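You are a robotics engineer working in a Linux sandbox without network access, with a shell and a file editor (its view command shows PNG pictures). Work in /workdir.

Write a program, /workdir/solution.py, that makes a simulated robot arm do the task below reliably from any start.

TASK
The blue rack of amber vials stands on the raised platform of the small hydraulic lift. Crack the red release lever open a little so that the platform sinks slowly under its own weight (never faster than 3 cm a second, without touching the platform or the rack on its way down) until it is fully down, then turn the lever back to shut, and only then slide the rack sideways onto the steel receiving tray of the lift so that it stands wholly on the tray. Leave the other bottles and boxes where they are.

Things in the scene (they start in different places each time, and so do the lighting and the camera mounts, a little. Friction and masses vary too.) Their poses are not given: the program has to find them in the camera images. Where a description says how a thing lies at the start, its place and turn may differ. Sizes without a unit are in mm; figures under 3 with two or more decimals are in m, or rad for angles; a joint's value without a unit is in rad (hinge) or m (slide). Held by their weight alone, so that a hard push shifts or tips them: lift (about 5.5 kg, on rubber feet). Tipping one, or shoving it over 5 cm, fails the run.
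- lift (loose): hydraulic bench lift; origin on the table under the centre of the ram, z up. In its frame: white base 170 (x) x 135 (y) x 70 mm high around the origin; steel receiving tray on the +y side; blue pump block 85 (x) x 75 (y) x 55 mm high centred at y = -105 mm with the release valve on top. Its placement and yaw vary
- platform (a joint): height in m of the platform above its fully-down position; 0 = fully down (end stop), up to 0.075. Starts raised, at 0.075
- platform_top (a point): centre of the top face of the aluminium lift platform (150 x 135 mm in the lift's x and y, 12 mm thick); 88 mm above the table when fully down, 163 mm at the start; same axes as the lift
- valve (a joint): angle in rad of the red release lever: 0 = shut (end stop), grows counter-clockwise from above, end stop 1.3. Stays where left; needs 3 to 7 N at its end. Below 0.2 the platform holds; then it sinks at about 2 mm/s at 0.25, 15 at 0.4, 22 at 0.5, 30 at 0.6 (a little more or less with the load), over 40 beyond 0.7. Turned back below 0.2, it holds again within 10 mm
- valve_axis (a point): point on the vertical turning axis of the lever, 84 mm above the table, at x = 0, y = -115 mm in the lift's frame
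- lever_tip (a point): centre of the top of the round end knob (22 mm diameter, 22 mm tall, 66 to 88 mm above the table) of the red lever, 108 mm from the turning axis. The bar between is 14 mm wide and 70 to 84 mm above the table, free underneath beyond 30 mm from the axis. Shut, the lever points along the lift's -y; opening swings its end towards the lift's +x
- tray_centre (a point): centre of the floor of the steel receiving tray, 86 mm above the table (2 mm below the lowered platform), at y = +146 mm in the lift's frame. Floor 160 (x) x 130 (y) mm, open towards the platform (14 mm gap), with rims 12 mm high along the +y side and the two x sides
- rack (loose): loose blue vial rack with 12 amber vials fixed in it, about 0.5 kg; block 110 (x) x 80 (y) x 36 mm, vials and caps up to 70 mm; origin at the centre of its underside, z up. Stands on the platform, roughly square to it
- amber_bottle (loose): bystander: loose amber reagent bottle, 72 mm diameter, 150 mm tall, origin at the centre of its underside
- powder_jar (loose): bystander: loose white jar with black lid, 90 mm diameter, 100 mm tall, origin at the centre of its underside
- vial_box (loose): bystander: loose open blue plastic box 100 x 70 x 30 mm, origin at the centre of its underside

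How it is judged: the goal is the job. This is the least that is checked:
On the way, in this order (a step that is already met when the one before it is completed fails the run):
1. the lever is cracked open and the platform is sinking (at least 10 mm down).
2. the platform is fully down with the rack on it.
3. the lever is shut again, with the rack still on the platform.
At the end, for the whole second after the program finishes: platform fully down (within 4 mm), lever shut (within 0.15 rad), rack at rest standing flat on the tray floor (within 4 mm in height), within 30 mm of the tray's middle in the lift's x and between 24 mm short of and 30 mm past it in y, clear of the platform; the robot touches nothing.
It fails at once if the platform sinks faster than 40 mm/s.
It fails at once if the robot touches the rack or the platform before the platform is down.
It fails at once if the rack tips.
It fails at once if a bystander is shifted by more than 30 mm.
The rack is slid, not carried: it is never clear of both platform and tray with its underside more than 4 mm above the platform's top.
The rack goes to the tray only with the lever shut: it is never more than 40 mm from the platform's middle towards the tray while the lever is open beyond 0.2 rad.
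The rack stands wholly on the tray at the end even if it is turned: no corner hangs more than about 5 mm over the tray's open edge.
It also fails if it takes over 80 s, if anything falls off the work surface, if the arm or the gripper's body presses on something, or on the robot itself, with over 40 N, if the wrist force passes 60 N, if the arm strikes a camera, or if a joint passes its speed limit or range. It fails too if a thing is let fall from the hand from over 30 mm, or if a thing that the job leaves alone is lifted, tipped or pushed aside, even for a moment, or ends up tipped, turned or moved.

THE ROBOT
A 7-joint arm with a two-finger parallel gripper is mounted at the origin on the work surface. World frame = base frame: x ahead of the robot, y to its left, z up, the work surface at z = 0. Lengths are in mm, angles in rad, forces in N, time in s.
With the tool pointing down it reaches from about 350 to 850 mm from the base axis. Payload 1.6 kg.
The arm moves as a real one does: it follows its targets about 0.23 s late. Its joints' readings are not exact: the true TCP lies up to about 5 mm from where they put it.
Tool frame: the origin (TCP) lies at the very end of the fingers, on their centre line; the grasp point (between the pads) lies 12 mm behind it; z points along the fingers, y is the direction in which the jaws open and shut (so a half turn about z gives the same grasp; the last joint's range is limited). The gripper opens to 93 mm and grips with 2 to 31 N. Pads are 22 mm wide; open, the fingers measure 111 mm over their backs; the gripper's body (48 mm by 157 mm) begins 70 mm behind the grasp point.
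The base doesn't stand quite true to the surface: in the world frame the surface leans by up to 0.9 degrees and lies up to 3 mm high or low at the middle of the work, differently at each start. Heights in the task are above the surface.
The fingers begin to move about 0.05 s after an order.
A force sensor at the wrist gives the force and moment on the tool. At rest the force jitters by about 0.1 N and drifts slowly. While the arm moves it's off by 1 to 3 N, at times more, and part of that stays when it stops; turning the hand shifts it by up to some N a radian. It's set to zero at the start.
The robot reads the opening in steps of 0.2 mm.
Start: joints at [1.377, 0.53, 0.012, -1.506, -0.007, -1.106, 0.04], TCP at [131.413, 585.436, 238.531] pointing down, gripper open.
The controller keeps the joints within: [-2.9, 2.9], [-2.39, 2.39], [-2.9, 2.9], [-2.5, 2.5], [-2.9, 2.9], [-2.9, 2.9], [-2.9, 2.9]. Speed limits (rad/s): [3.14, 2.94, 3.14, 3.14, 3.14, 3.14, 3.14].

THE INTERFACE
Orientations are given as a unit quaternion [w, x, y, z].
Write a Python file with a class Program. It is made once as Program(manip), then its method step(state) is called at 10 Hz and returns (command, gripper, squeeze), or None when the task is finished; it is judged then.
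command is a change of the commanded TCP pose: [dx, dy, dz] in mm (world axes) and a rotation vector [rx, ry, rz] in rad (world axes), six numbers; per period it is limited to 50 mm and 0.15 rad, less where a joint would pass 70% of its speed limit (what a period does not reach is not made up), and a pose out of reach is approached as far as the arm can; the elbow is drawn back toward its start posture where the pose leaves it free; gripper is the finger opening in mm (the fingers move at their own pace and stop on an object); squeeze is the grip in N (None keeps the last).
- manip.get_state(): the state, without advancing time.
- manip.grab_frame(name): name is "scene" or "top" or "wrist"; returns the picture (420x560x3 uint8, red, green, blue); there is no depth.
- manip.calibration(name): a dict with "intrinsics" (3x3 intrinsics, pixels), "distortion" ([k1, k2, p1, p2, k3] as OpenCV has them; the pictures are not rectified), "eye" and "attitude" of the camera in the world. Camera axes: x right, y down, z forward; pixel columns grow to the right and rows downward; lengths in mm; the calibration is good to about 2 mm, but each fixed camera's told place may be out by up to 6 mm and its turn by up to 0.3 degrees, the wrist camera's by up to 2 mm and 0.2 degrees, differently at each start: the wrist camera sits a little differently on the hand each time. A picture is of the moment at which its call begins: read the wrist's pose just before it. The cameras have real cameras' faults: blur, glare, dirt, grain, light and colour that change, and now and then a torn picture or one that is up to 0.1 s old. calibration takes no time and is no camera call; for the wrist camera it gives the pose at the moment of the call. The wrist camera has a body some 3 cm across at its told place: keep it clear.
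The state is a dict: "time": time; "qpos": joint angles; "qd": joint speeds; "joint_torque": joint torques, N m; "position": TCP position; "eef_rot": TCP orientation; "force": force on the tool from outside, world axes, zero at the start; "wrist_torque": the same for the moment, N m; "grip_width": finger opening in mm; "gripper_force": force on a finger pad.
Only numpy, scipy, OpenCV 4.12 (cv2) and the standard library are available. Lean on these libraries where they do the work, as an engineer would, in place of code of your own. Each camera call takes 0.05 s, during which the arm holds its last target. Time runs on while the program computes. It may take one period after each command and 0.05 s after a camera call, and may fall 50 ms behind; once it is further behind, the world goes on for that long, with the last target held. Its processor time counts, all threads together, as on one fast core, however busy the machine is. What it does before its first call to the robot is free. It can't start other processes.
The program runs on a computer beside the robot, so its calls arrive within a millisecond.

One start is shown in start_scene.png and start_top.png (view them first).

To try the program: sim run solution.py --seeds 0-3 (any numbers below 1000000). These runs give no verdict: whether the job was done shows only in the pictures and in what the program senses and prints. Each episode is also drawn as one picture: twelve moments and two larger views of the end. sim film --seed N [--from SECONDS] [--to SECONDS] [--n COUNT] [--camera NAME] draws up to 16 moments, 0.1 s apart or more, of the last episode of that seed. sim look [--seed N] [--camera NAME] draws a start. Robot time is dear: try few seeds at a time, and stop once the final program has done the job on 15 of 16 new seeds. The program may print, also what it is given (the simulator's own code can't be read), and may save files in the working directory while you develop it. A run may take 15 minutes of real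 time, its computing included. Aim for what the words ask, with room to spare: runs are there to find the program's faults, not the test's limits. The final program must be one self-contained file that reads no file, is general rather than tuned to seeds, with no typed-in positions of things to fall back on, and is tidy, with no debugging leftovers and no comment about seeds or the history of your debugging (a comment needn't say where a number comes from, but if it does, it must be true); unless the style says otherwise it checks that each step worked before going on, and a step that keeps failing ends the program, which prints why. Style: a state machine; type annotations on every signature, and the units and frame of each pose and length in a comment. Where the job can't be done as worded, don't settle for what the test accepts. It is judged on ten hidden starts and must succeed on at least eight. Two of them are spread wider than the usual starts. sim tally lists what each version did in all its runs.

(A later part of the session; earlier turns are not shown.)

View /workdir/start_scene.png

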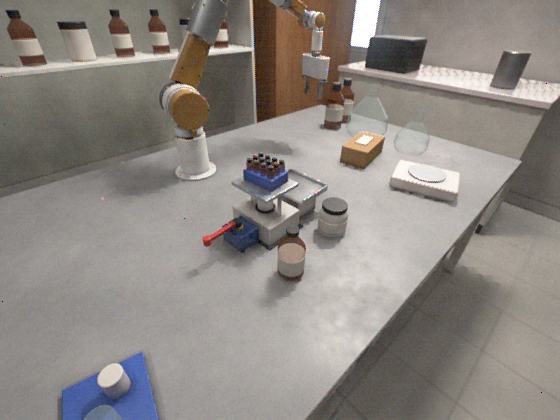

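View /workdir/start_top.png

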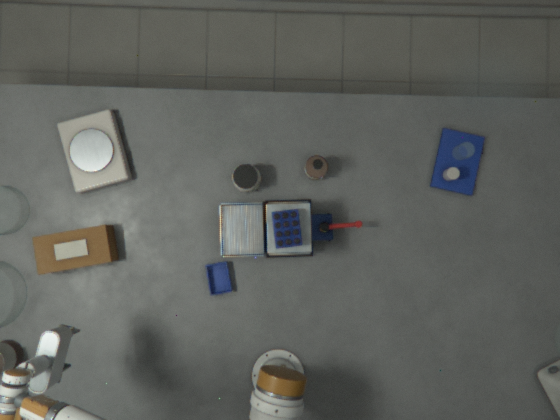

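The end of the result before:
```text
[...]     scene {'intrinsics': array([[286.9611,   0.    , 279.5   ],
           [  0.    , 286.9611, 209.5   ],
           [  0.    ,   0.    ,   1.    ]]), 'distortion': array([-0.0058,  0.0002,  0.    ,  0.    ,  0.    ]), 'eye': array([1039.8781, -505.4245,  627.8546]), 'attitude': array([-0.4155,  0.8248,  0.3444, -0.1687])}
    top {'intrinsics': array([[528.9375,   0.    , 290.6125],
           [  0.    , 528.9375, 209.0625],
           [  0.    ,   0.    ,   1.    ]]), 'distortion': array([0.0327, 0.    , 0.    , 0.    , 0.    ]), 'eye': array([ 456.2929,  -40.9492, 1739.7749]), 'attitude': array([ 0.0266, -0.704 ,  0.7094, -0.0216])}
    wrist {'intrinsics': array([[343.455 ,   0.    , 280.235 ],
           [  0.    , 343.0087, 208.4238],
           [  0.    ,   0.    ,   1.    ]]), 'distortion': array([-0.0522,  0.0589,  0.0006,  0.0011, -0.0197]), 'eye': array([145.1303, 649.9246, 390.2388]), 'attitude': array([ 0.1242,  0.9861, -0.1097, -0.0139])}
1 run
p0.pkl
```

```bash
cd /workdir; cat > probe1.py <<'E'
import numpy as np, pickle, cv2, os
from scipy.spatial.transform import Rotation as R
np.set_printoptions(precision=3,suppress=True)
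def rot(q): return R.from_quat(q,scalar_first=True)
def back(c,px,z):
    n=cv2.undistortPoints(np.asarray(px,float).reshape(-1,1,2),c['intrinsics'],c['distortion']).reshape(-1,2)
    d=rot(c['attitude']).apply(np.c_[n,np.ones(len(n))])
    return c['eye']+d*((z-c['eye'][2])/d[:,2:])
def down(y): return R.from_euler('z',y)*R.from_euler('x',np.pi)
class Program:
    def __init__(s,m): s.m=m; s.g=None; s.log=[]
    def snap(s,n):
        c=s.m.calibration(n); im=s.m.grab_frame(n); s.log.append((n,c,im,s.st)); return c,im
    def move(s,p,yaw):
        p0,y0=s.p.copy(),s.yaw
        n=int(max(np.linalg.norm(p-p0)/22,abs(yaw-y0)/.08,5))
        for i in range(1,n+1):
            u=i/n;u=u*u*(3-2*u)
            q=p0+(p-p0)*u;y=y0+(yaw-y0)*u
            d=np.r_[q-s.p,0,0,y-s.yaw]; s.p=q;s.yaw=y
            yield d,93,None
        for i in range(6): yield np.zeros(6),93,None
        print(s.st['time'],p,s.st['position'],(rot(s.st['eef_rot'])*down(yaw).inv()).as_rotvec(),s.st['qpos'],s.st['force'])
    def run(s):
        s.p=s.st['position'].copy(); x=rot(s.st['eef_rot']).apply([1,0,0]); s.yaw=np.arctan2(x[1],x[0])
        s.snap('scene');c,im=s.snap('top')
        f=im.astype(float)+5
        m=((f[...,0]>1.7*f[...,1])&(f[...,0]>1.5*f[...,2])&(f[...,1]<1.3*f[...,2])).astype(np.uint8)
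        n,l,stt,_=cv2.connectedComponentsWithStats(m);best=None
        for i in range(1,n):
            if stt[i,4]<30: continue
            P=back(c,np.argwhere(l==i)[:,::-1],84)[:,:2];mu=P.mean(0)
            if not(300<mu[0]<850 and abs(mu[1])<450): continue
            u=np.linalg.svd(P-mu)[2][0]
            if u[1]<0:u=-u
            if best is None or stt[i,4]>best[0]: best=(stt[i,4],mu+u*(((P-mu)@u).min()+11+223),u)
        _,o,u=best;yaw=np.arctan2(u[1],u[0]);print(o,yaw-np.pi/2);v=np.array([u[1],-u[0]])
        yield from s.move(np.r_[s.p[:2],320],s.yaw)
        yield from s.move(np.r_[o+u*80,310],yaw); s.snap('wrist')
        yield from s.move(np.r_[o-u*30,310],yaw); s.snap('wrist')
        yield from s.move(np.r_[o-u*140,300],yaw); s.snap('wrist')
        yield from s.move(np.r_[o-u*200,290],yaw)
        yield from s.move(np.r_[o-u*200,170],yaw); s.snap('wrist')
        yield from s.move(np.r_[o-u*223,120],yaw); s.snap('wrist');s.snap('scene');s.snap('top')
        k=len(os.listdir('/workdir/data'))
        pickle.dump(s.log,open(f'/workdir/data/p1_{o[0]:.0f}_{o[1]:.0f}.pkl','wb'))
    def step(s,st):
        s.st=st
        if s.g is None: s.g=s.run()
        return next(s.g,None)
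E
sim run probe1.py --seeds 0-2; python3 -c "
import cv2,numpy as np,pickle,glob
for k,f in enumerate(sorted(glob.glob('data/p1_*'))):
  im=[x[2][...,::-1] for x in pickle.load(open(f,'rb'))];print(f)
  cv2.imwrite(f'm{k}.png',np.vstack([np.hstack(im[i*3:i*3+3]) for i in range(3)]))"
```

```text
seed 0: ran (12.25 s)
  peaks (forces smoothed over 0.04 s; joint_speed as a share of its limit): {'wrist_N': 1.02, 'joint_speed': 0.24}
  printed:
    [587.104 -64.984] -0.21428894951456523
    1.2 [131.291 585.187 320.   ] [131.362 585.292 319.456] [-0.001  0.    -0.   ] [ 1.368  0.469  0.027 -1.381 -0.013 -1.293  0.045] [ 0.18   0.192 -0.211]
    5.1 [604.116  13.186 310.   ] [604.598  13.808 310.589] [ 0.    -0.001  0.001] [ 0.122  0.508 -0.105 -1.354  0.053 -1.282 -1.343] [-0.247  0.064 -0.251]
    6.25 [580.724 -94.298 310.   ] [581.065 -93.076 310.143] [0.    0.    0.002] [-0.069  0.473 -0.085 -1.41   0.041 -1.261 -1.515] [-0.12   0.093 -0.135]
    7.4 [ 557.332 -201.782  300.   ] [ 558.136 -200.595  300.162] [ 0.    -0.     0.002] [-0.268  0.484 -0.066 -1.416  0.033 -1.242 -1.696] [-0.025  0.119  0.068]
    8.55 [ 544.573 -260.409  290.   ] [ 545.287 -259.762  290.34 ] [-0.    -0.001  0.001] [-0.385  0.506 -0.041 -1.405  0.021 -1.231 -1.785] [-0.162  0.064 -0.05 ]
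    9.65 [ 544.573 -260.409  170.   ] [ 545.128 -260.204  171.566] [-0.    -0.002 -0.   ] [-0.391  0.612 -0.031 -1.563  0.022 -0.965 -1.786] [-0.042 -0.222  0.016]
    10.8 [ 539.682 -282.883  120.   ] [ 540.047 -282.479  120.716] [-0.    -0.001  0.001] [-0.436  0.68  -0.018 -1.592  0.015 -0.869 -1.818] [-0.174  0.106 -0.017]
seed 1: ran (11.75 s)
  peaks (forces smoothed over 0.04 s; joint_speed as a share of its limit): {'wrist_N': 1.01, 'joint_speed': 0.34}
  printed:
    [490.401 -18.368] 0.3076123821527976
    1.2 [131.273 585.157 320.   ] [131.361 585.301 319.729] [-0.001  0.    -0.   ] [ 1.368  0.469  0.027 -1.38  -0.013 -1.294  0.045] [-0.018  0.238 -0.02 ]
    4.6 [466.178  57.877 310.   ] [466.625  58.609 310.794] [ 0.    -0.     0.001] [ 0.335  0.278 -0.211 -1.711  0.063 -1.159 -1.772] [ 0.246  0.216 -0.102]
    5.75 [499.485 -46.959 310.   ] [499.666 -45.672 310.828] [ 0.    -0.     0.002] [ 0.091  0.332 -0.189 -1.634  0.067 -1.182 -1.993] [ 0.123  0.556 -0.029]
    6.9 [ 532.791 -151.796  300.   ] [ 533.021 -150.511  301.048] [ 0.    -0.001  0.002] [-0.143  0.425 -0.14  -1.517  0.062 -1.204 -2.172] [ 0.212  0.405 -0.107]
    8.05 [ 550.958 -208.979  290.   ] [ 551.315 -208.213  290.981] [-0.    -0.     0.001] [-0.271  0.487 -0.085 -1.439  0.042 -1.217 -2.241] [0.203 0.415 0.039]
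    9.15 [ 550.958 -208.979  170.   ] [ 551.471 -208.745  171.799] [-0.    -0.002 -0.   ] [-0.287  0.594 -0.061 -1.6    0.042 -0.947 -2.241] [0.274 0.205 0.156]
    10.3 [ 557.922 -230.9    120.   ] [ 558.288 -230.482  121.152] [-0.    -0.001  0.001] [-0.334  0.675 -0.036 -1.605  0.03  -0.862 -2.26 ] [0.395 0.128 0.01 ]
seed 2: ran (11.55 s)
  peaks (forces smoothed over 0.04 s; joint_speed as a share of its limit): {'wrist_N': 1.02, 'joint_speed': 0.24}
  printed:
    [493.215  66.282] -0.18596752028391217
    1.2 [131.288 585.159 320.   ] [131.362 585.3   319.731] [-0.001  0.    -0.   ] [ 1.368  0.469  0.027 -1.38  -0.013 -1.294  0.045] [-0.232 -0.174  0.09 ]
    4.4 [508.007 144.902 310.   ] [508.335 145.713 310.849] [ 0.    -0.     0.001] [ 0.426  0.374 -0.151 -1.569  0.059 -1.203 -1.121] [ 0.164 -0.037  0.079]
    5.55 [487.668  36.799 310.   ] [487.902  37.942 310.451] [0.    0.    0.001] [ 0.246  0.304 -0.165 -1.671  0.054 -1.171 -1.318] [-0.213 -0.075  0.071]
    6.7 [467.329 -71.304 300.   ] [467.657 -70.104 300.733] [ 0.    -0.     0.001] [ 0.038  0.285 -0.183 -1.727  0.057 -1.135 -1.547] [ 0.028 -0.036 -0.177]
    7.85 [ 456.235 -130.27   290.   ] [ 456.506 -129.467  290.504] [0.    0.    0.001] [-0.099  0.295 -0.172 -1.741  0.056 -1.11  -1.674] [-0.174 -0.155 -0.146]
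    8.95 [ 456.235 -130.27   170.   ] [ 456.789 -129.847  171.793] [ 0.    -0.002 -0.   ] [-0.131  0.432 -0.138 -1.907  0.081 -0.806 -1.696] [ 0.122 -0.128 -0.156]
    10.1 [ 451.983 -152.873  120.   ] [ 452.385 -152.284  121.127] [ 0.    -0.001  0.   ] [-0.198  0.511 -0.114 -1.95   0.089 -0.684 -1.751] [-0.031 -0.059 -0.216]
seed 0 drawn, picture: /workdir/pics/film_4_0.png
seed 1 drawn, picture: /workdir/pics/film_4_1.png
seed 2 drawn, picture: /workdir/pics/film_4_2.png
3 run
data/p1_490_-18.pkl
data/p1_493_66.pkl
data/p1_587_-65.pkl
```

View /workdir/m0.png

View /workdir/m1.png

View /workdir/m2.png

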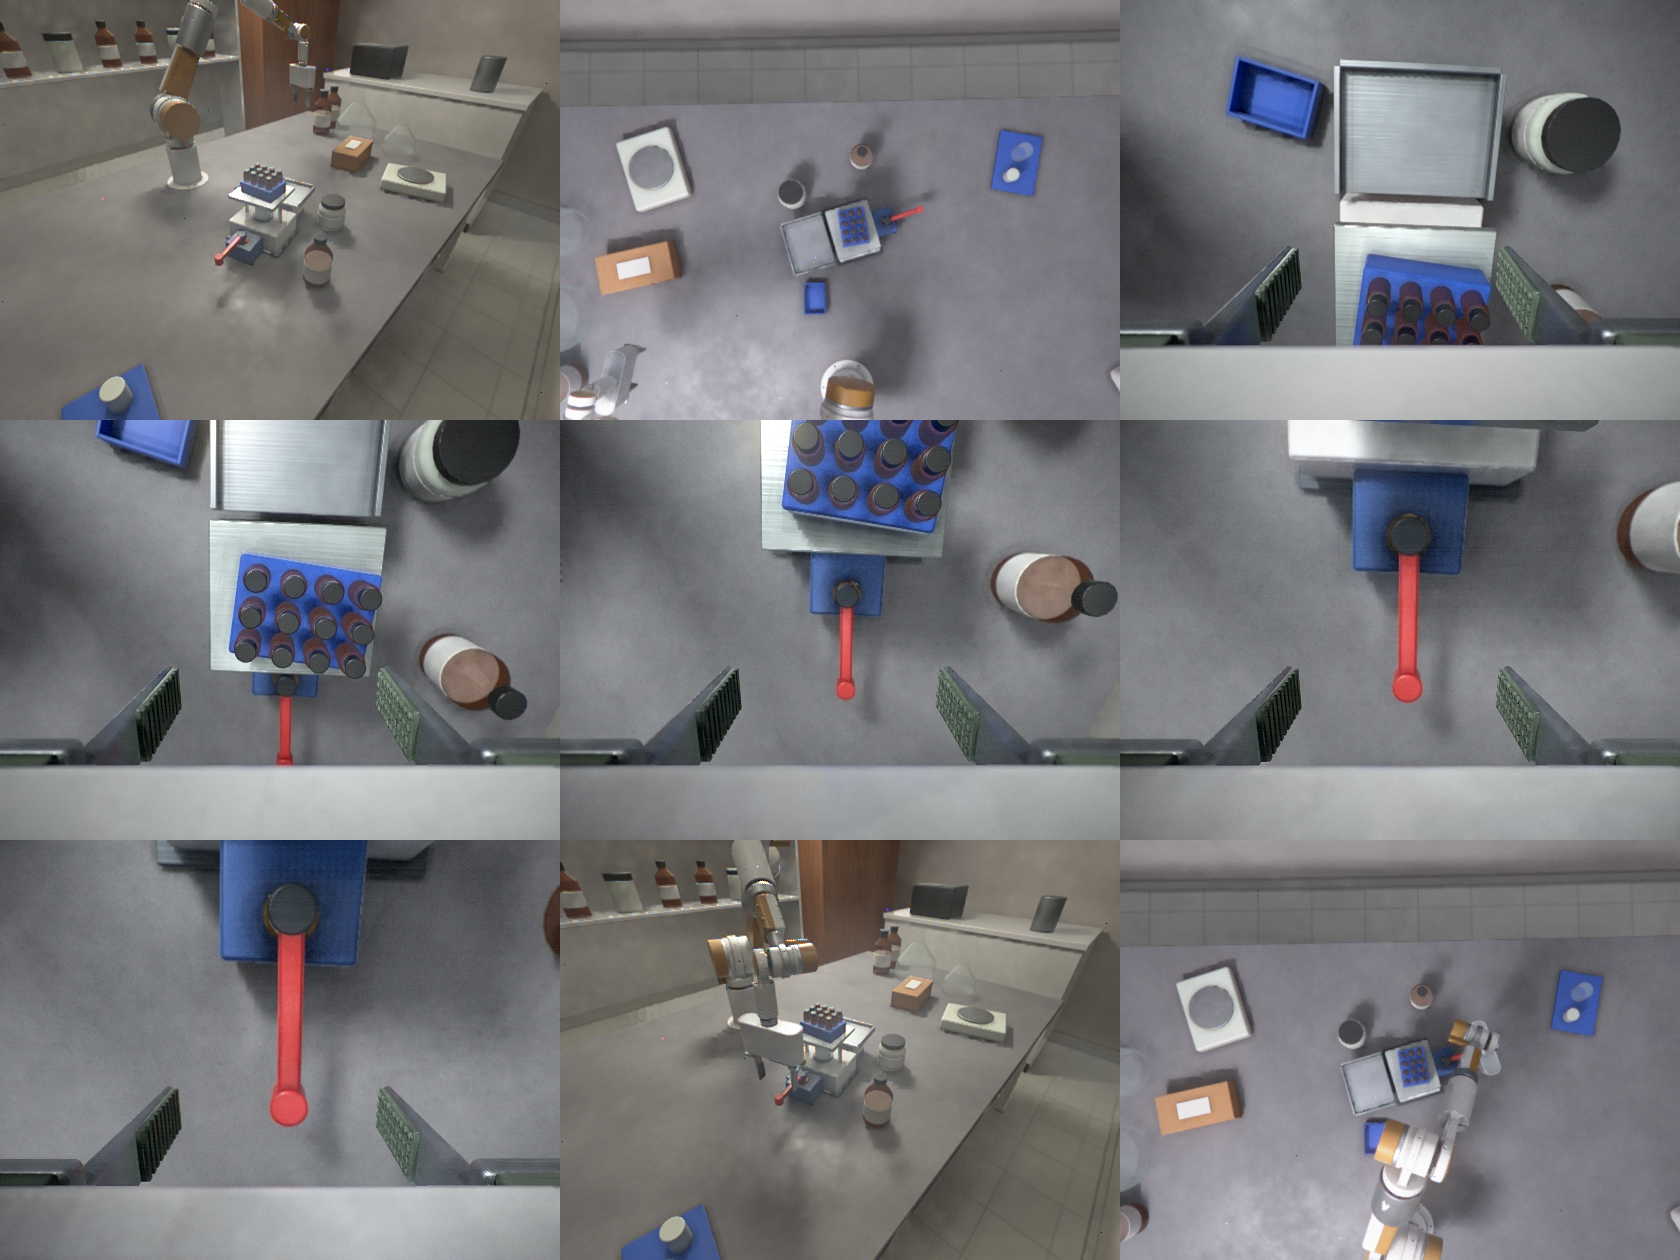

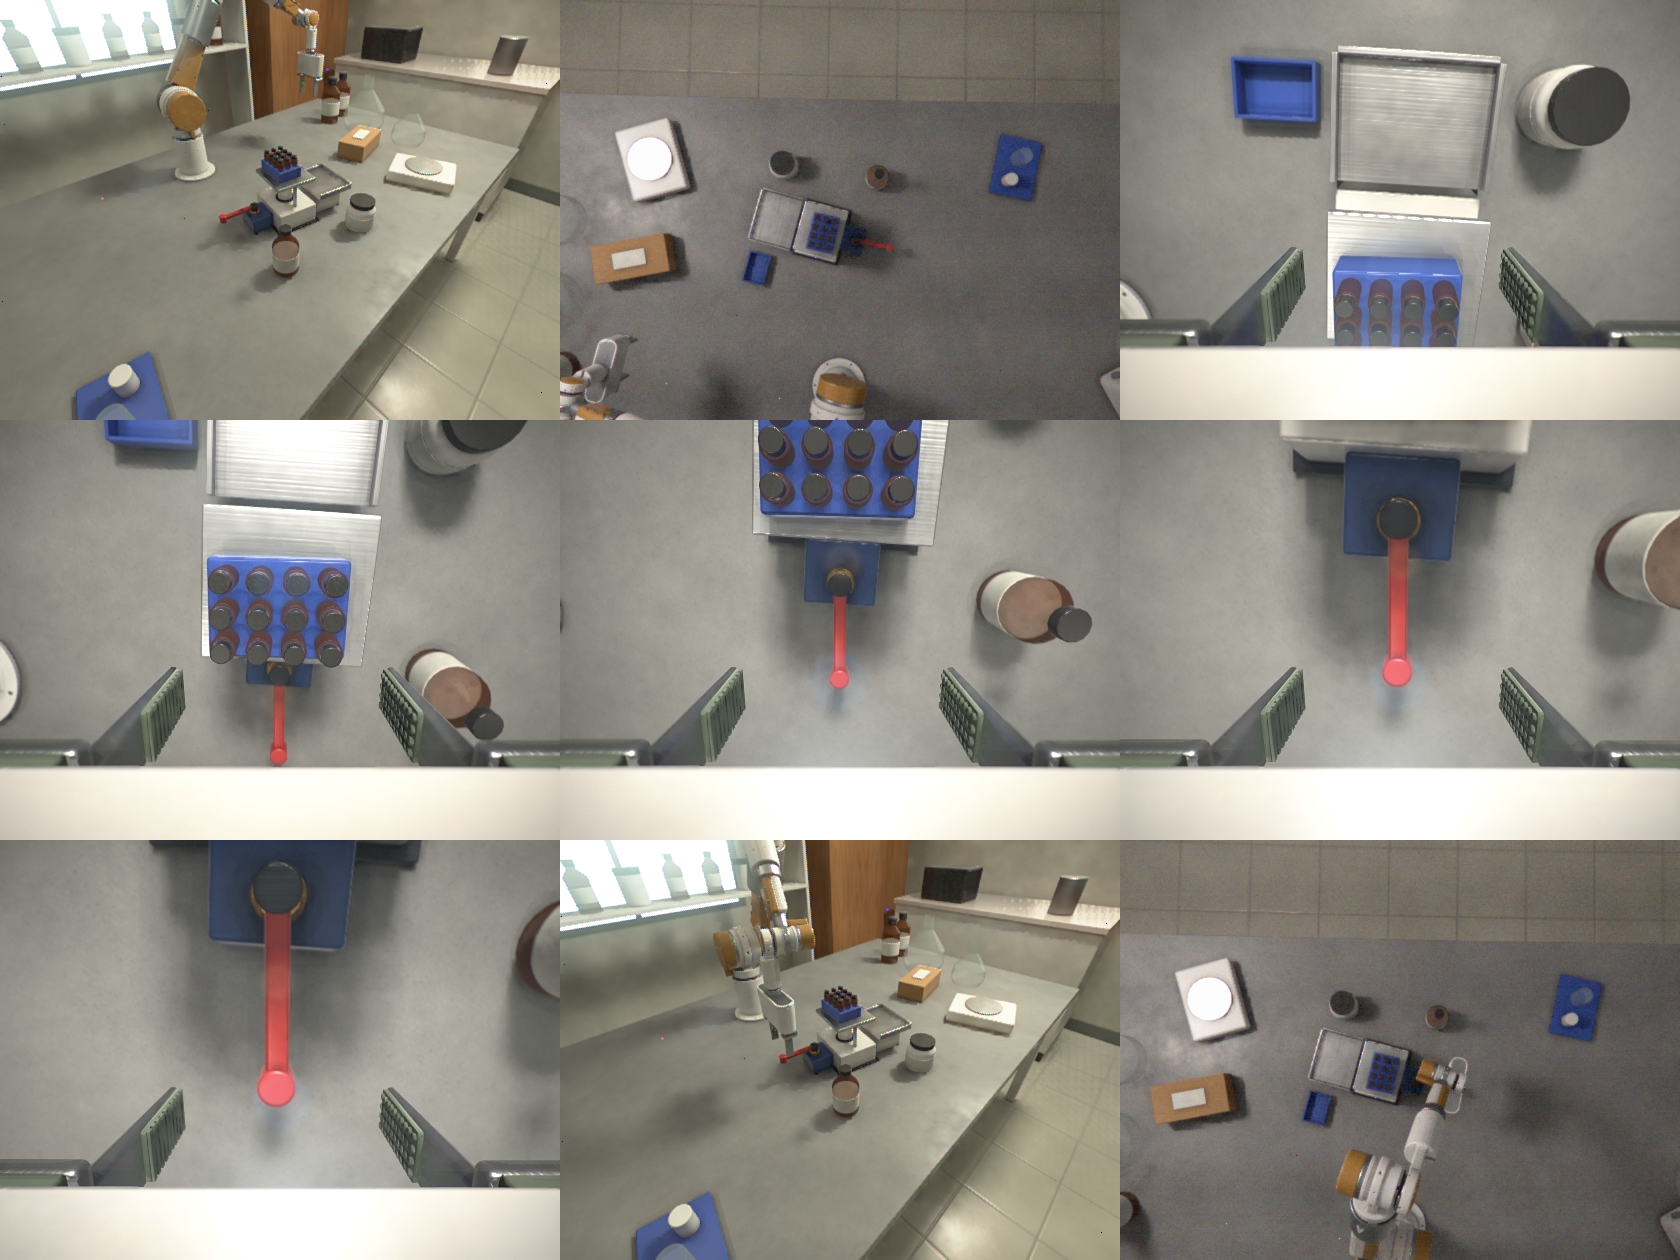

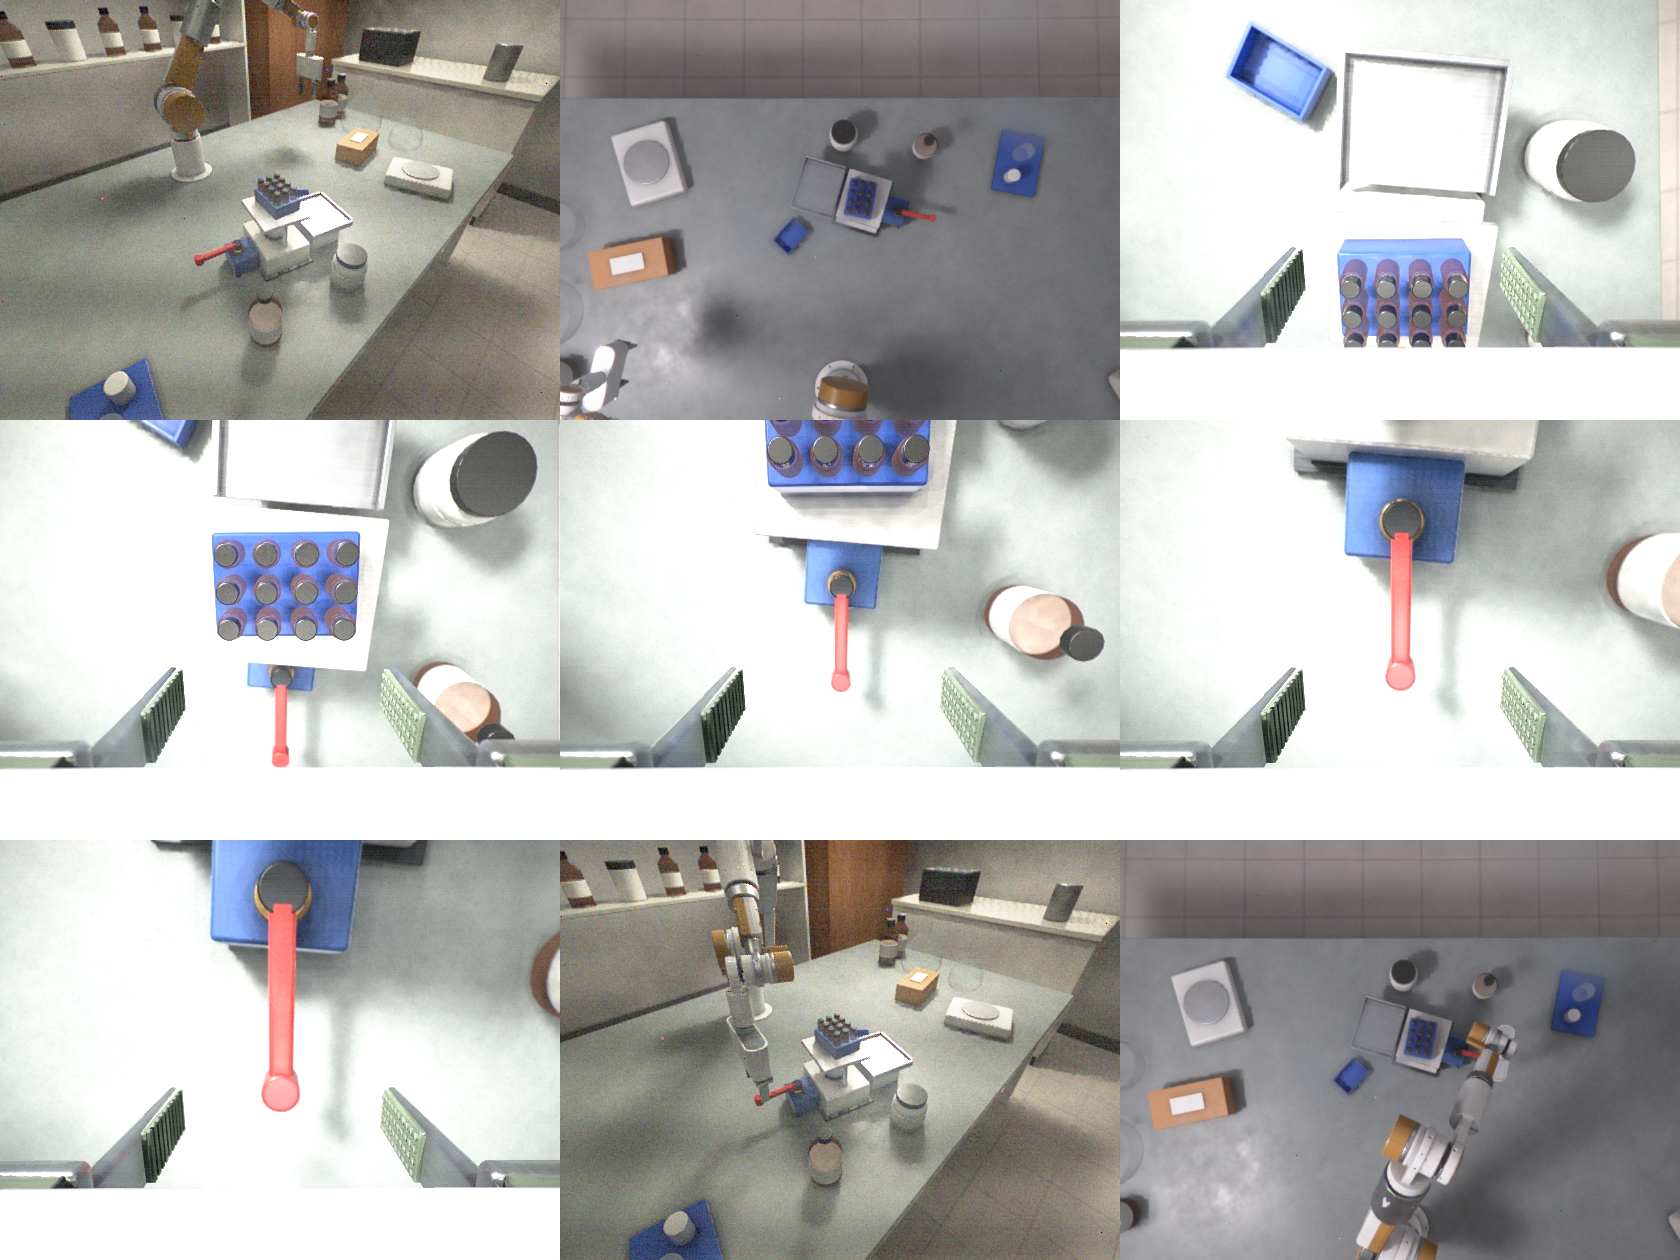

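```bash
cd /workdir; cat > solution.py <<'E'
"""Lower a hydraulic bench lift by its release lever, shut the lever, slide the rack onto the tray.

A fixed camera finds the lift roughly; the wrist camera measures lift, lever and rack by fitting
their known outlines to colour edges. The lever is turned with its knob loose between the jaws, so
that nothing binds. The rack is pushed low down with both fingertips, which keeps it square.

Units: mm, rad, N and s, unless a comment says px. Frames:
  world  the robot's base frame, z up
  lift   on the table under the ram, z up, +y towards the tray
  lever  on the table under the valve axis, z up, the knob along -y
  rack   centre of the rack's underside, z up
  tool   at the TCP, z along the fingers, x towards the wrist camera
"""
from __future__ import annotations

from collections import Counter
from enum import Enum, auto
from typing import Any, Callable, Generator, NamedTuple, Optional, Sequence, TypeVar

import cv2
import numpy as np
from scipy.interpolate import CubicHermiteSpline
from scipy.ndimage import gaussian_filter1d, map_coordinates
from scipy.optimize import least_squares
from scipy.spatial.transform import Rotation

T = TypeVar("T")
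Array = np.ndarray
Command = tuple[Array, float, float]  # pose change (mm and rad, world), opening (mm), squeeze (N)
Action = Generator[Command, None, T]  # yields one command per period, then returns its result

# The lift, mm in the lift frame.
PUMP_Y, PUMP_SIZE = -105.0, (85.0, 75.0, 55.0)
VALVE_Y = -115.0
PLATFORM_DOWN_Z, PLATFORM_TRAVEL = 88.0, 75.0
TRAY_Y, TRAY_Z, TRAY_SIZE = 146.0, 86.0, (160.0, 130.0)
# The lever, mm in the lever frame; z ranges are (bottom, top).
LEVER_LENGTH = 108.0
BAR_WIDTH, BAR_Z = 14.0, (70.0, 84.0)
KNOB_RADIUS, KNOB_Z = 11.0, (66.0, 88.0)
# The rack's blue block, mm in the rack frame.
RACK_SIZE = (110.0, 80.0, 36.0)

# The robot.
PERIOD = 0.1                # s
PAD_HALF_WIDTH = 11.0       # mm along tool x
WRIST_CLEAR_ROWS = 335      # px; the gripper's body hides the wrist picture below this row
SQUEEZE = 25.0              # N, holds the jaws at their opening
TRAVEL_SPEED = 220.0        # mm/s, mean
APPROACH_SPEED = 70.0       # mm/s, mean, close to things
TURN_SPEED = 0.7            # rad/s, mean
BUMP_FORCE = 10.0           # N, ends a move that should touch nothing
JAM_FORCE = 16.0            # N, ends a push on the lever or the rack

# TCP heights, mm in the lift frame.
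OVER_RAISED_RACK_Z = 300.0
OVER_LOWERED_RACK_Z = OVER_RAISED_RACK_Z - PLATFORM_TRAVEL
LEVER_VIEW_Z = 160.0
OVER_KNOB_Z = 115.0
AT_KNOB_Z = 66.0

# Working the lever.
CRACK_ANGLE = 0.37          # rad; the platform sinks at about 12 mm/s
CRACK_TOLERANCE = 0.04      # rad
CRACK_STEP = 0.05           # rad added if the platform does not come down
NEARLY_SHUT_ANGLE = 0.04    # rad; from here the lever is crept to its end stop
SHUT_TOLERANCE = 0.04       # rad
LEVER_SPEED = 25.0          # mm/s at the knob, mean
CREEP_SPEED = 3.5           # mm/s at the knob, mean
END_STOP_FORCE = 9.0        # N, more than the lever needs to turn
LEVER_OPENING = 40.0        # mm between the jaws
LEVER_HAND_YAW = 0.15       # rad from the lift's yaw; keeps the pads off the bar through the swing

# Pushing the rack.
PUSH_OPENING = 66.0         # mm between the jaws
PUSH_HEIGHT = 14.0          # mm, TCP above the platform
PUSH_LEAN = 0.2             # rad; only the fingertips meet the rack, well below the vials
PUSH_GAP = 12.0             # mm between fingertips and rack before and after the push
PUSH_SPEED = 32.0           # mm/s, mean
MAX_STEER = 0.16            # mm sideways per mm pushed
TRAY_MARGIN = 8.0           # mm wanted between every rack corner and the edge of the tray floor

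# Checks.
MIN_SUPPORT = 0.5           # share of an outline that must lie on colour edges
STILL_TIME = 1.2            # s over which the platform must be seen at rest
STILL_SPEED = 1.0           # mm/s
TRAVEL_TOLERANCE = 6.0      # mm allowed between measured and full travel of the resting platform
SINK_TIMEOUT = 14.0         # s
MAX_PICTURES = 6            # per measurement
MAX_TRIES = 3               # per state
TIME_LIMIT = 78.0           # s


# ---------------------------------------------------------------------------------- geometry

class Pose(NamedTuple):
    """An upright frame: origin (mm) and yaw (rad) in its parent, the world unless stated."""
    x: float
    y: float
    z: float
    yaw: float

    def axes(self) -> Array:
        c, s = np.cos(self.yaw), np.sin(self.yaw)
        return np.array([[c, -s, 0.0], [s, c, 0.0], [0.0, 0.0, 1.0]])

    def to_parent(self, points: Array | Sequence[float]) -> Array:
        """Points (mm) of this frame in the parent frame."""
        return np.asarray(points) @ self.axes().T + self[:3]

    def to_local(self, points: Array | Sequence[float]) -> Array:
        """Points (mm) of the parent frame in this frame."""
        return (np.asarray(points) - self[:3]) @ self.axes()

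    def moved(self, x: float = 0.0, y: float = 0.0, z: float = 0.0, yaw: float = 0.0) -> Pose:
        """This frame shifted along its own axes (mm), then turned (rad)."""
        return Pose(*self.to_parent([x, y, z]), self.yaw + yaw)


class Hand(NamedTuple):
    """A TCP pose in the world (mm, rad). At yaw = lean = 0 the tool points down with its x along
    world +y; lean swings the fingertips towards tool x."""
    x: float
    y: float
    z: float
    yaw: float
    lean: float = 0.0

    def rotation(self) -> Rotation:
        return Rotation.from_euler("ZXY", [self.yaw + np.pi / 2, np.pi, self.lean])

    @staticmethod
    def from_state(state: dict[str, Any]) -> Hand:
        tool_x = Rotation.from_quat(state["eef_rot"], scalar_first=True).apply([1.0, 0.0, 0.0])
        return Hand(*state["position"], np.arctan2(-tool_x[0], tool_x[1]), np.arcsin(tool_x[2]))


def blend(start: Hand, goal: Hand, share: float) -> Hand:
    """The world pose that share (0 to 1) of the straight way from start to goal."""
    return Hand(*((1.0 - share) * np.array(start) + share * np.array(goal)))


def lever_pose(lift: Pose, valve: float) -> Pose:
    """The lever frame in the world at a valve angle (rad)."""
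    return lift.moved(y=VALVE_Y, yaw=valve)


def tray_clearance(lift: Pose, rack: Pose) -> float:
    """How far (mm) the rack's worst corner lies inside the tray floor; both poses in the world."""
    signs = np.array([[1, 1, 0], [1, -1, 0], [-1, 1, 0], [-1, -1, 0]])
    corners = lift.moved(y=TRAY_Y).to_local(rack.to_parent(signs * RACK_SIZE / 2))
    return float(np.min(np.array(TRAY_SIZE) / 2 - np.abs(corners[:, :2])))


# ------------------------------------------------------------------------------------ vision

class View:
    """One picture, as maps of redness and blueness, with the camera that took it."""

    def __init__(self, camera: str, calibration: dict[str, Any], picture: Array) -> None:
        self.intrinsics = np.asarray(calibration["intrinsics"], float)
        self.distortion = np.asarray(calibration["distortion"], float)
        self.eye = np.asarray(calibration["eye"], float)  # mm, world
        self.axes = Rotation.from_quat(calibration["attitude"], scalar_first=True).as_matrix()
        picture = cv2.undistort(picture, self.intrinsics, self.distortion)
        if camera == "wrist":
            picture = picture[:WRIST_CLEAR_ROWS]
        red, green, blue = cv2.split(picture.astype(np.float32))
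        orange = np.maximum(green - blue, 0.0)
        self.colour = {"red": red - green - orange, "blue": blue - red}

    def project(self, points: Array) -> Array:
        """World points (mm) as (column, row) in px of the undistorted picture."""
        rays = (points - self.eye) @ self.axes @ self.intrinsics.T
        return rays[..., :2] / rays[..., 2:]

    def sample(self, colour: str, pixels: Array) -> Array:
        """A colour's strength at (column, row) px; NaN outside the picture."""
        return map_coordinates(self.colour[colour], [pixels[..., 1], pixels[..., 0]],
                               order=1, cval=np.nan)


class Patch(NamedTuple):
    """A level coloured rectangle that stands out from its border; mm in its owner's frame."""
    colour: str
    y: float
    z: float
    size: Sequence[float]
    border: float


class Outline(NamedTuple):
    """Points round an upright coloured prism; mm in the prism's frame."""
    colour: str
    points: Array                  # (n, 3), z = 0
    normals: Array                 # (n, 3), outward
    z_range: tuple[float, float]   # bottom, top


def box_outline(colour: str, size: Sequence[float]) -> Outline:
    """The sides of a box (size in mm) standing on its frame's origin, without the corners."""
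    half = np.array([size[0], size[1], 0.0]) / 2
    spread = np.linspace(-0.88, 0.88, 30)[:, None]
    normals = np.array([[1.0, 0, 0], [0, 1.0, 0], [-1.0, 0, 0], [0, -1.0, 0]])
    points = np.vstack([(n + spread * np.cross([0, 0, 1], n)) * half for n in normals])
    return Outline(colour, points, np.repeat(normals, len(spread), axis=0), (0.0, size[2]))


def bar_outline() -> Outline:
    """Both sides of the lever's bar between hub and knob, mm in the lever frame."""
    points = np.array([[side * BAR_WIDTH / 2, -reach, 0.0] for side in (-1, 1)
                       for reach in np.linspace(25.0, LEVER_LENGTH - 25.0, 20)])
    return Outline("red", points, np.sign(points) * [1, 0, 0], BAR_Z)


def knob_outline() -> Outline:
    """The free arc of the lever's knob, mm in the lever frame."""
    angles = np.linspace(-1.7, 1.7, 24)
    normals = np.c_[np.sin(angles), -np.cos(angles), np.zeros_like(angles)]
    return Outline("red", KNOB_RADIUS * normals - [0, LEVER_LENGTH, 0], normals, KNOB_Z)


PUMP, RACK = box_outline("blue", PUMP_SIZE), box_outline("blue", RACK_SIZE)
BAR, KNOB = bar_outline(), knob_outline()
Model = Callable[[Array], list[tuple[Outline, Pose]]]  # parameters -> outlines and their world poses


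def match_patches(view: View, patches: Sequence[Patch], around: Pose, reach: float, cell: float,
                  turns: Array) -> Pose:
    """The world pose at which all patches stand out best. Searches up to reach (mm) along the axes
    of the world pose around, in steps of cell (mm), and over the turns (rad) from it."""
    radius = max(np.hypot(p.size[0] / 2 + p.border, abs(p.y) + p.size[1] / 2 + p.border)
                 for p in patches)
    rim, span = int(radius / cell) + 1, int(reach / cell)
    map_x, map_y = np.meshgrid(*[cell * np.arange(-rim - span, rim + span + 1)] * 2)
    maps = []
    for patch in patches:
        plane = around.to_parent(np.dstack([map_x, map_y, np.full_like(map_x, patch.z)]))
        maps.append(np.nan_to_num(view.sample(patch.colour, view.project(plane))))
    cells = np.dstack([map_x, map_y, np.zeros_like(map_x)])[span:-span, span:-span]

    best_score, best = -1.0, around
    for turn in turns:
        local = Pose(0.0, 0.0, 0.0, turn).to_local(cells)
        score = 1.0
        for patch, colour_map in zip(patches, maps):
            outside = np.maximum(np.abs(local[..., 0]) - patch.size[0] / 2,
                                 np.abs(local[..., 1] - patch.y) - patch.size[1] / 2)
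            inner = (outside <= 0) & (outside > -patch.border)
            outer = (outside > 0) & (outside < patch.border)
            kernel = (inner / inner.sum() - outer / outer.sum()).astype(np.float32)
            score = score * np.maximum(cv2.matchTemplate(colour_map, kernel, cv2.TM_CCORR), 0.0)
        _, peak, _, (column, row) = cv2.minMaxLoc(score)
        if peak > best_score:
            best_score = peak
            best = around.moved(cell * (column - span), cell * (row - span), yaw=turn)
    return best


def silhouette(view: View, outline: Outline, pose: Pose, grow: float = 0.0) -> Array:
    """Where an outline at a world pose, grown by grow (mm), bounds its prism in the picture (px)."""
    facing = np.sum(outline.normals * (pose.to_local(view.eye) - outline.points), axis=1) > 0
    points = outline.points + grow * outline.normals
    points[:, 2] = np.where(facing, *outline.z_range)
    return view.project(pose.to_parent(points))


def find_edges(view: View, outline: Outline, pose: Pose, reach: float) -> tuple[Array, Array, Array]:
    """The steepest fall of colour within reach (px) across each point of an outline at a world
    pose. Returns the edge points (px), their outward directions, and which of them are distinct."""
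    expected = silhouette(view, outline, pose)
    outward = silhouette(view, outline, pose, grow=1.0) - expected
    outward /= np.linalg.norm(outward, axis=1, keepdims=True)
    spacing = 0.2  # px
    offsets = np.arange(-reach, reach + spacing, spacing)
    profiles = view.sample(outline.colour, expected[:, None] + offsets[:, None] * outward[:, None])
    fall = np.nan_to_num(-gaussian_filter1d(profiles, 1.0 / spacing, order=1, mode="nearest"))
    strength, index = fall.max(axis=1) / spacing, fall.argmax(axis=1)  # grey levels per px
    distinct = strength > max(3.0, 0.35 * np.percentile(strength, 80))
    return expected + offsets[index, None] * outward, outward, distinct


def fit_model(views: Sequence[View], model: Model, guess: Sequence[float],
              reaches: Sequence[float]) -> Optional[Array]:
    """Fit a model's parameters to colour edges, searching once with each reach (px).
    None if some outline is not borne out by the pictures."""
    unknowns = np.r_[guess, 0.0]  # the last is how far colour bleeds past every edge, px

    def misses(values: Array, edges: list[tuple[Array, Array, Array]]) -> list[Array]:
        drawn = [silhouette(view, *part) for view in views for part in model(values[:-1])]
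        return [np.sum((found - points) * outward, axis=1)[distinct] - values[-1]
                for points, (found, outward, distinct) in zip(drawn, edges)]

    def residuals(values: Array, edges: list[tuple[Array, Array, Array]]) -> Array:
        return np.concatenate(misses(values, edges) + [np.full(20, values[-1])])

    for reach in reaches:
        edges = [find_edges(view, *part, reach) for view in views for part in model(unknowns[:-1])]
        unknowns = least_squares(residuals, unknowns, args=(edges,), loss="cauchy",
                                 f_scale=reach / 8, x_scale="jac", ftol=1e-4, max_nfev=15).x
    support = min(np.sum(np.abs(miss) < 1.5) / len(found)
                  for miss, (found, _, _) in zip(misses(unknowns, edges), edges))
    return unknowns[:-1] if support >= MIN_SUPPORT else None


def spot_lift(view: View) -> Pose:
    """The rough world pose of the raised lift, from a fixed camera."""
    patches = [  # in the frame of the shut lever
        Patch("red", -67.0, BAR_Z[1], (BAR_WIDTH + 2.0, 104.0), 14.0),
        Patch("blue", PUMP_Y - VALVE_Y, PUMP_SIZE[2], PUMP_SIZE, 20.0),
        Patch("blue", -VALVE_Y, PLATFORM_DOWN_Z + PLATFORM_TRAVEL + RACK_SIZE[2], RACK_SIZE, 40.0)]
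    workspace = Pose(600.0, 0.0, 0.0, 0.0)  # middle of the arm's reach
    lever = match_patches(view, patches, workspace, 420.0, 7.0, np.radians(np.arange(-90, 91, 6)))
    lever = match_patches(view, patches[:2], lever, 20.0, 2.0, np.radians(np.arange(-8, 9, 2)))
    return lever.moved(y=-VALVE_Y)


def fit_lift(views: Sequence[View], lift: Pose, valve: float) -> Optional[tuple[Pose, float]]:
    """The lift's world pose and the valve angle (rad), refined from wrist views over the pump."""
    def model(values: Array) -> list[tuple[Outline, Pose]]:
        pump = Pose(*values[:4])
        lever = lever_pose(pump.moved(y=-PUMP_Y), values[4])
        return [(PUMP, pump), (BAR, lever), (KNOB, lever)]

    fit = fit_model(views, model, [*lift.moved(y=PUMP_Y), valve], (20.0, 8.0, 4.0))
    return None if fit is None else (Pose(*fit[:4]).moved(y=-PUMP_Y), float(fit[4]))


def fit_valve(view: View, lift: Pose) -> Optional[float]:
    """The valve angle (rad) from the lever's bar alone, given the lift's world pose."""
    def redness(angle: float) -> float:
        middle = silhouette(view, BAR, lever_pose(lift, angle), grow=-BAR_WIDTH / 4)
        return float(np.nansum(view.sample("red", middle)))

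    guess = max(np.arange(-0.1, 1.3, 0.02), key=redness)
    fit = fit_model([view], lambda values: [(BAR, lever_pose(lift, values[0]))], [guess], (12.0, 6.0))
    return None if fit is None else float(fit[0])


def fit_rack(view: View, guess: Pose) -> Optional[Pose]:
    """The rack's world pose, refined from a close guess with a wrist view from above."""
    fit = fit_model([view], lambda values: [(RACK, Pose(*values))], guess, (7.0, 4.0))
    return None if fit is None else Pose(*fit)


def find_rack(view: View, around: Pose, drops: Sequence[float] = (0.0,)) -> Optional[Pose]:
    """The rack's world pose, searched near a world pose lowered by each of the drops (mm)."""
    top = Patch("blue", 0.0, RACK_SIZE[2], RACK_SIZE, 8.0)
    for drop in drops:
        guess = match_patches(view, [top], around.moved(z=-drop), 50.0, 2.0,
                              np.linspace(-0.4, 0.4, 17))
        rack = fit_rack(view, guess)
        if rack is not None:
            return rack
    return None
E
cat > t1.py <<'E'
import pickle,glob,time,numpy as np,cv2
import solution as S
from solution import *
np.set_printoptions(precision=3,suppress=True)
rows=[]
for f in sorted(glob.glob('data/p1_*')):
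    L=pickle.load(open(f,'rb'));V=[View(*x[:3]) for x in L];print(f)
    t=time.process_time();l=spot_lift(V[1]);print('top',np.array(l),time.process_time()-t,'scene',np.array(spot_lift(V[0])))
    for vs in ([4],[5],[6],[4,5]):
        t=time.process_time();r=fit_lift([V[i] for i in vs],l,0);print(vs,r and (np.array(r[0]),round(r[1],3)),time.process_time()-t)
    l,va=r
    print('valve',[fit_valve(V[i],l) for i in (4,5,6)])
    t=time.process_time();rk=find_rack(V[3],l.moved(z=163));print('rack',rk and (l.to_local(rk[:3]),rk.yaw-l.yaw),time.process_time()-t)
    ims=[]
    for i,parts in ((2,[(box_outline('blue',(160,130,0)),l.moved(y=146,z=86))]),(3,[(RACK,rk),(box_outline('blue',(150,135,0)),l.moved(z=163))]),(5,[(PUMP,l.moved(y=-105)),(BAR,lever_pose(l,va)),(KNOB,lever_pose(l,va))])):
        im=cv2.undistort(L[i][2],V[i].intrinsics,V[i].distortion)[...,::-1].copy()
        for p in parts:
            if p[1] is None: continue
            for q in silhouette(V[i],*p): cv2.circle(im,tuple(np.round(q).astype(int)),1,(0,255,0),-1)
        ims.append(im)
    rows.append(np.hstack(ims))
cv2.imwrite('m.png',np.vstack(rows))
E
python3 t1.py
```

View /workdir/m.png

```text
data/p1_490_-18.pkl
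top [490.135 -22.504   0.      0.314] 0.09858664999999989 scene [580.619 -72.619   0.     -0.035]
[4] (array([506.798, -35.339,  -8.423,   0.273]), 0.027) 0.044650362999999915
[5] None 0.047597428
[6] None 0.047236288000000126
[4, 5] (array([505.922, -29.695,   3.846,   0.261]), 0.034) 0.07186153600000011
valve [0.04465959341076339, 0.030125111828237277, 0.02455950898170124]
rack (array([  6.356,  -4.734, 157.718]), np.float64(-0.1131424554495973)) 0.03806860000000012
data/p1_493_66.pkl
top [491.597  62.712   0.     -0.175] 0.09282396099999968 scene [528.687  51.358   0.     -0.384]
[4] (array([498.596,  61.631,  -2.353,  -0.248]), 0.049) 0.03494392899999976
[5] (array([498.955,  61.239,  -2.899,  -0.254]), 0.051) 0.04243230199999992
[6] None 0.04406531400000002
[4, 5] (array([498.832,  61.426,  -3.078,  -0.252]), 0.051) 0.06680510900000014
valve [0.055474315002737334, 0.047994081570083905, 0.044852789599682925]
rack (array([ -8.537, -13.291, 164.358]), np.float64(0.03860321653413376)) 0.0349821170000002
data/p1_587_-65.pkl
top [591.989 -67.329   0.     -0.244] 0.088469554 scene [614.285 -80.032   0.     -0.419]
[4] (array([595.472, -72.933,   1.005,  -0.294]), 0.074) 0.03529040700000019
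[5] None 0.033955073
[6] None 0.03615144999999975
[4, 5] (array([595.594, -72.351,   2.018,  -0.293]), 0.07) 0.06166383699999978
valve [0.07356174991265775, 0.06808916618167832, 0.06615660682435935]
rack (array([ -7.307,   9.3  , 161.469]), np.float64(0.08856353462127614)) 0.02972211800000002
```

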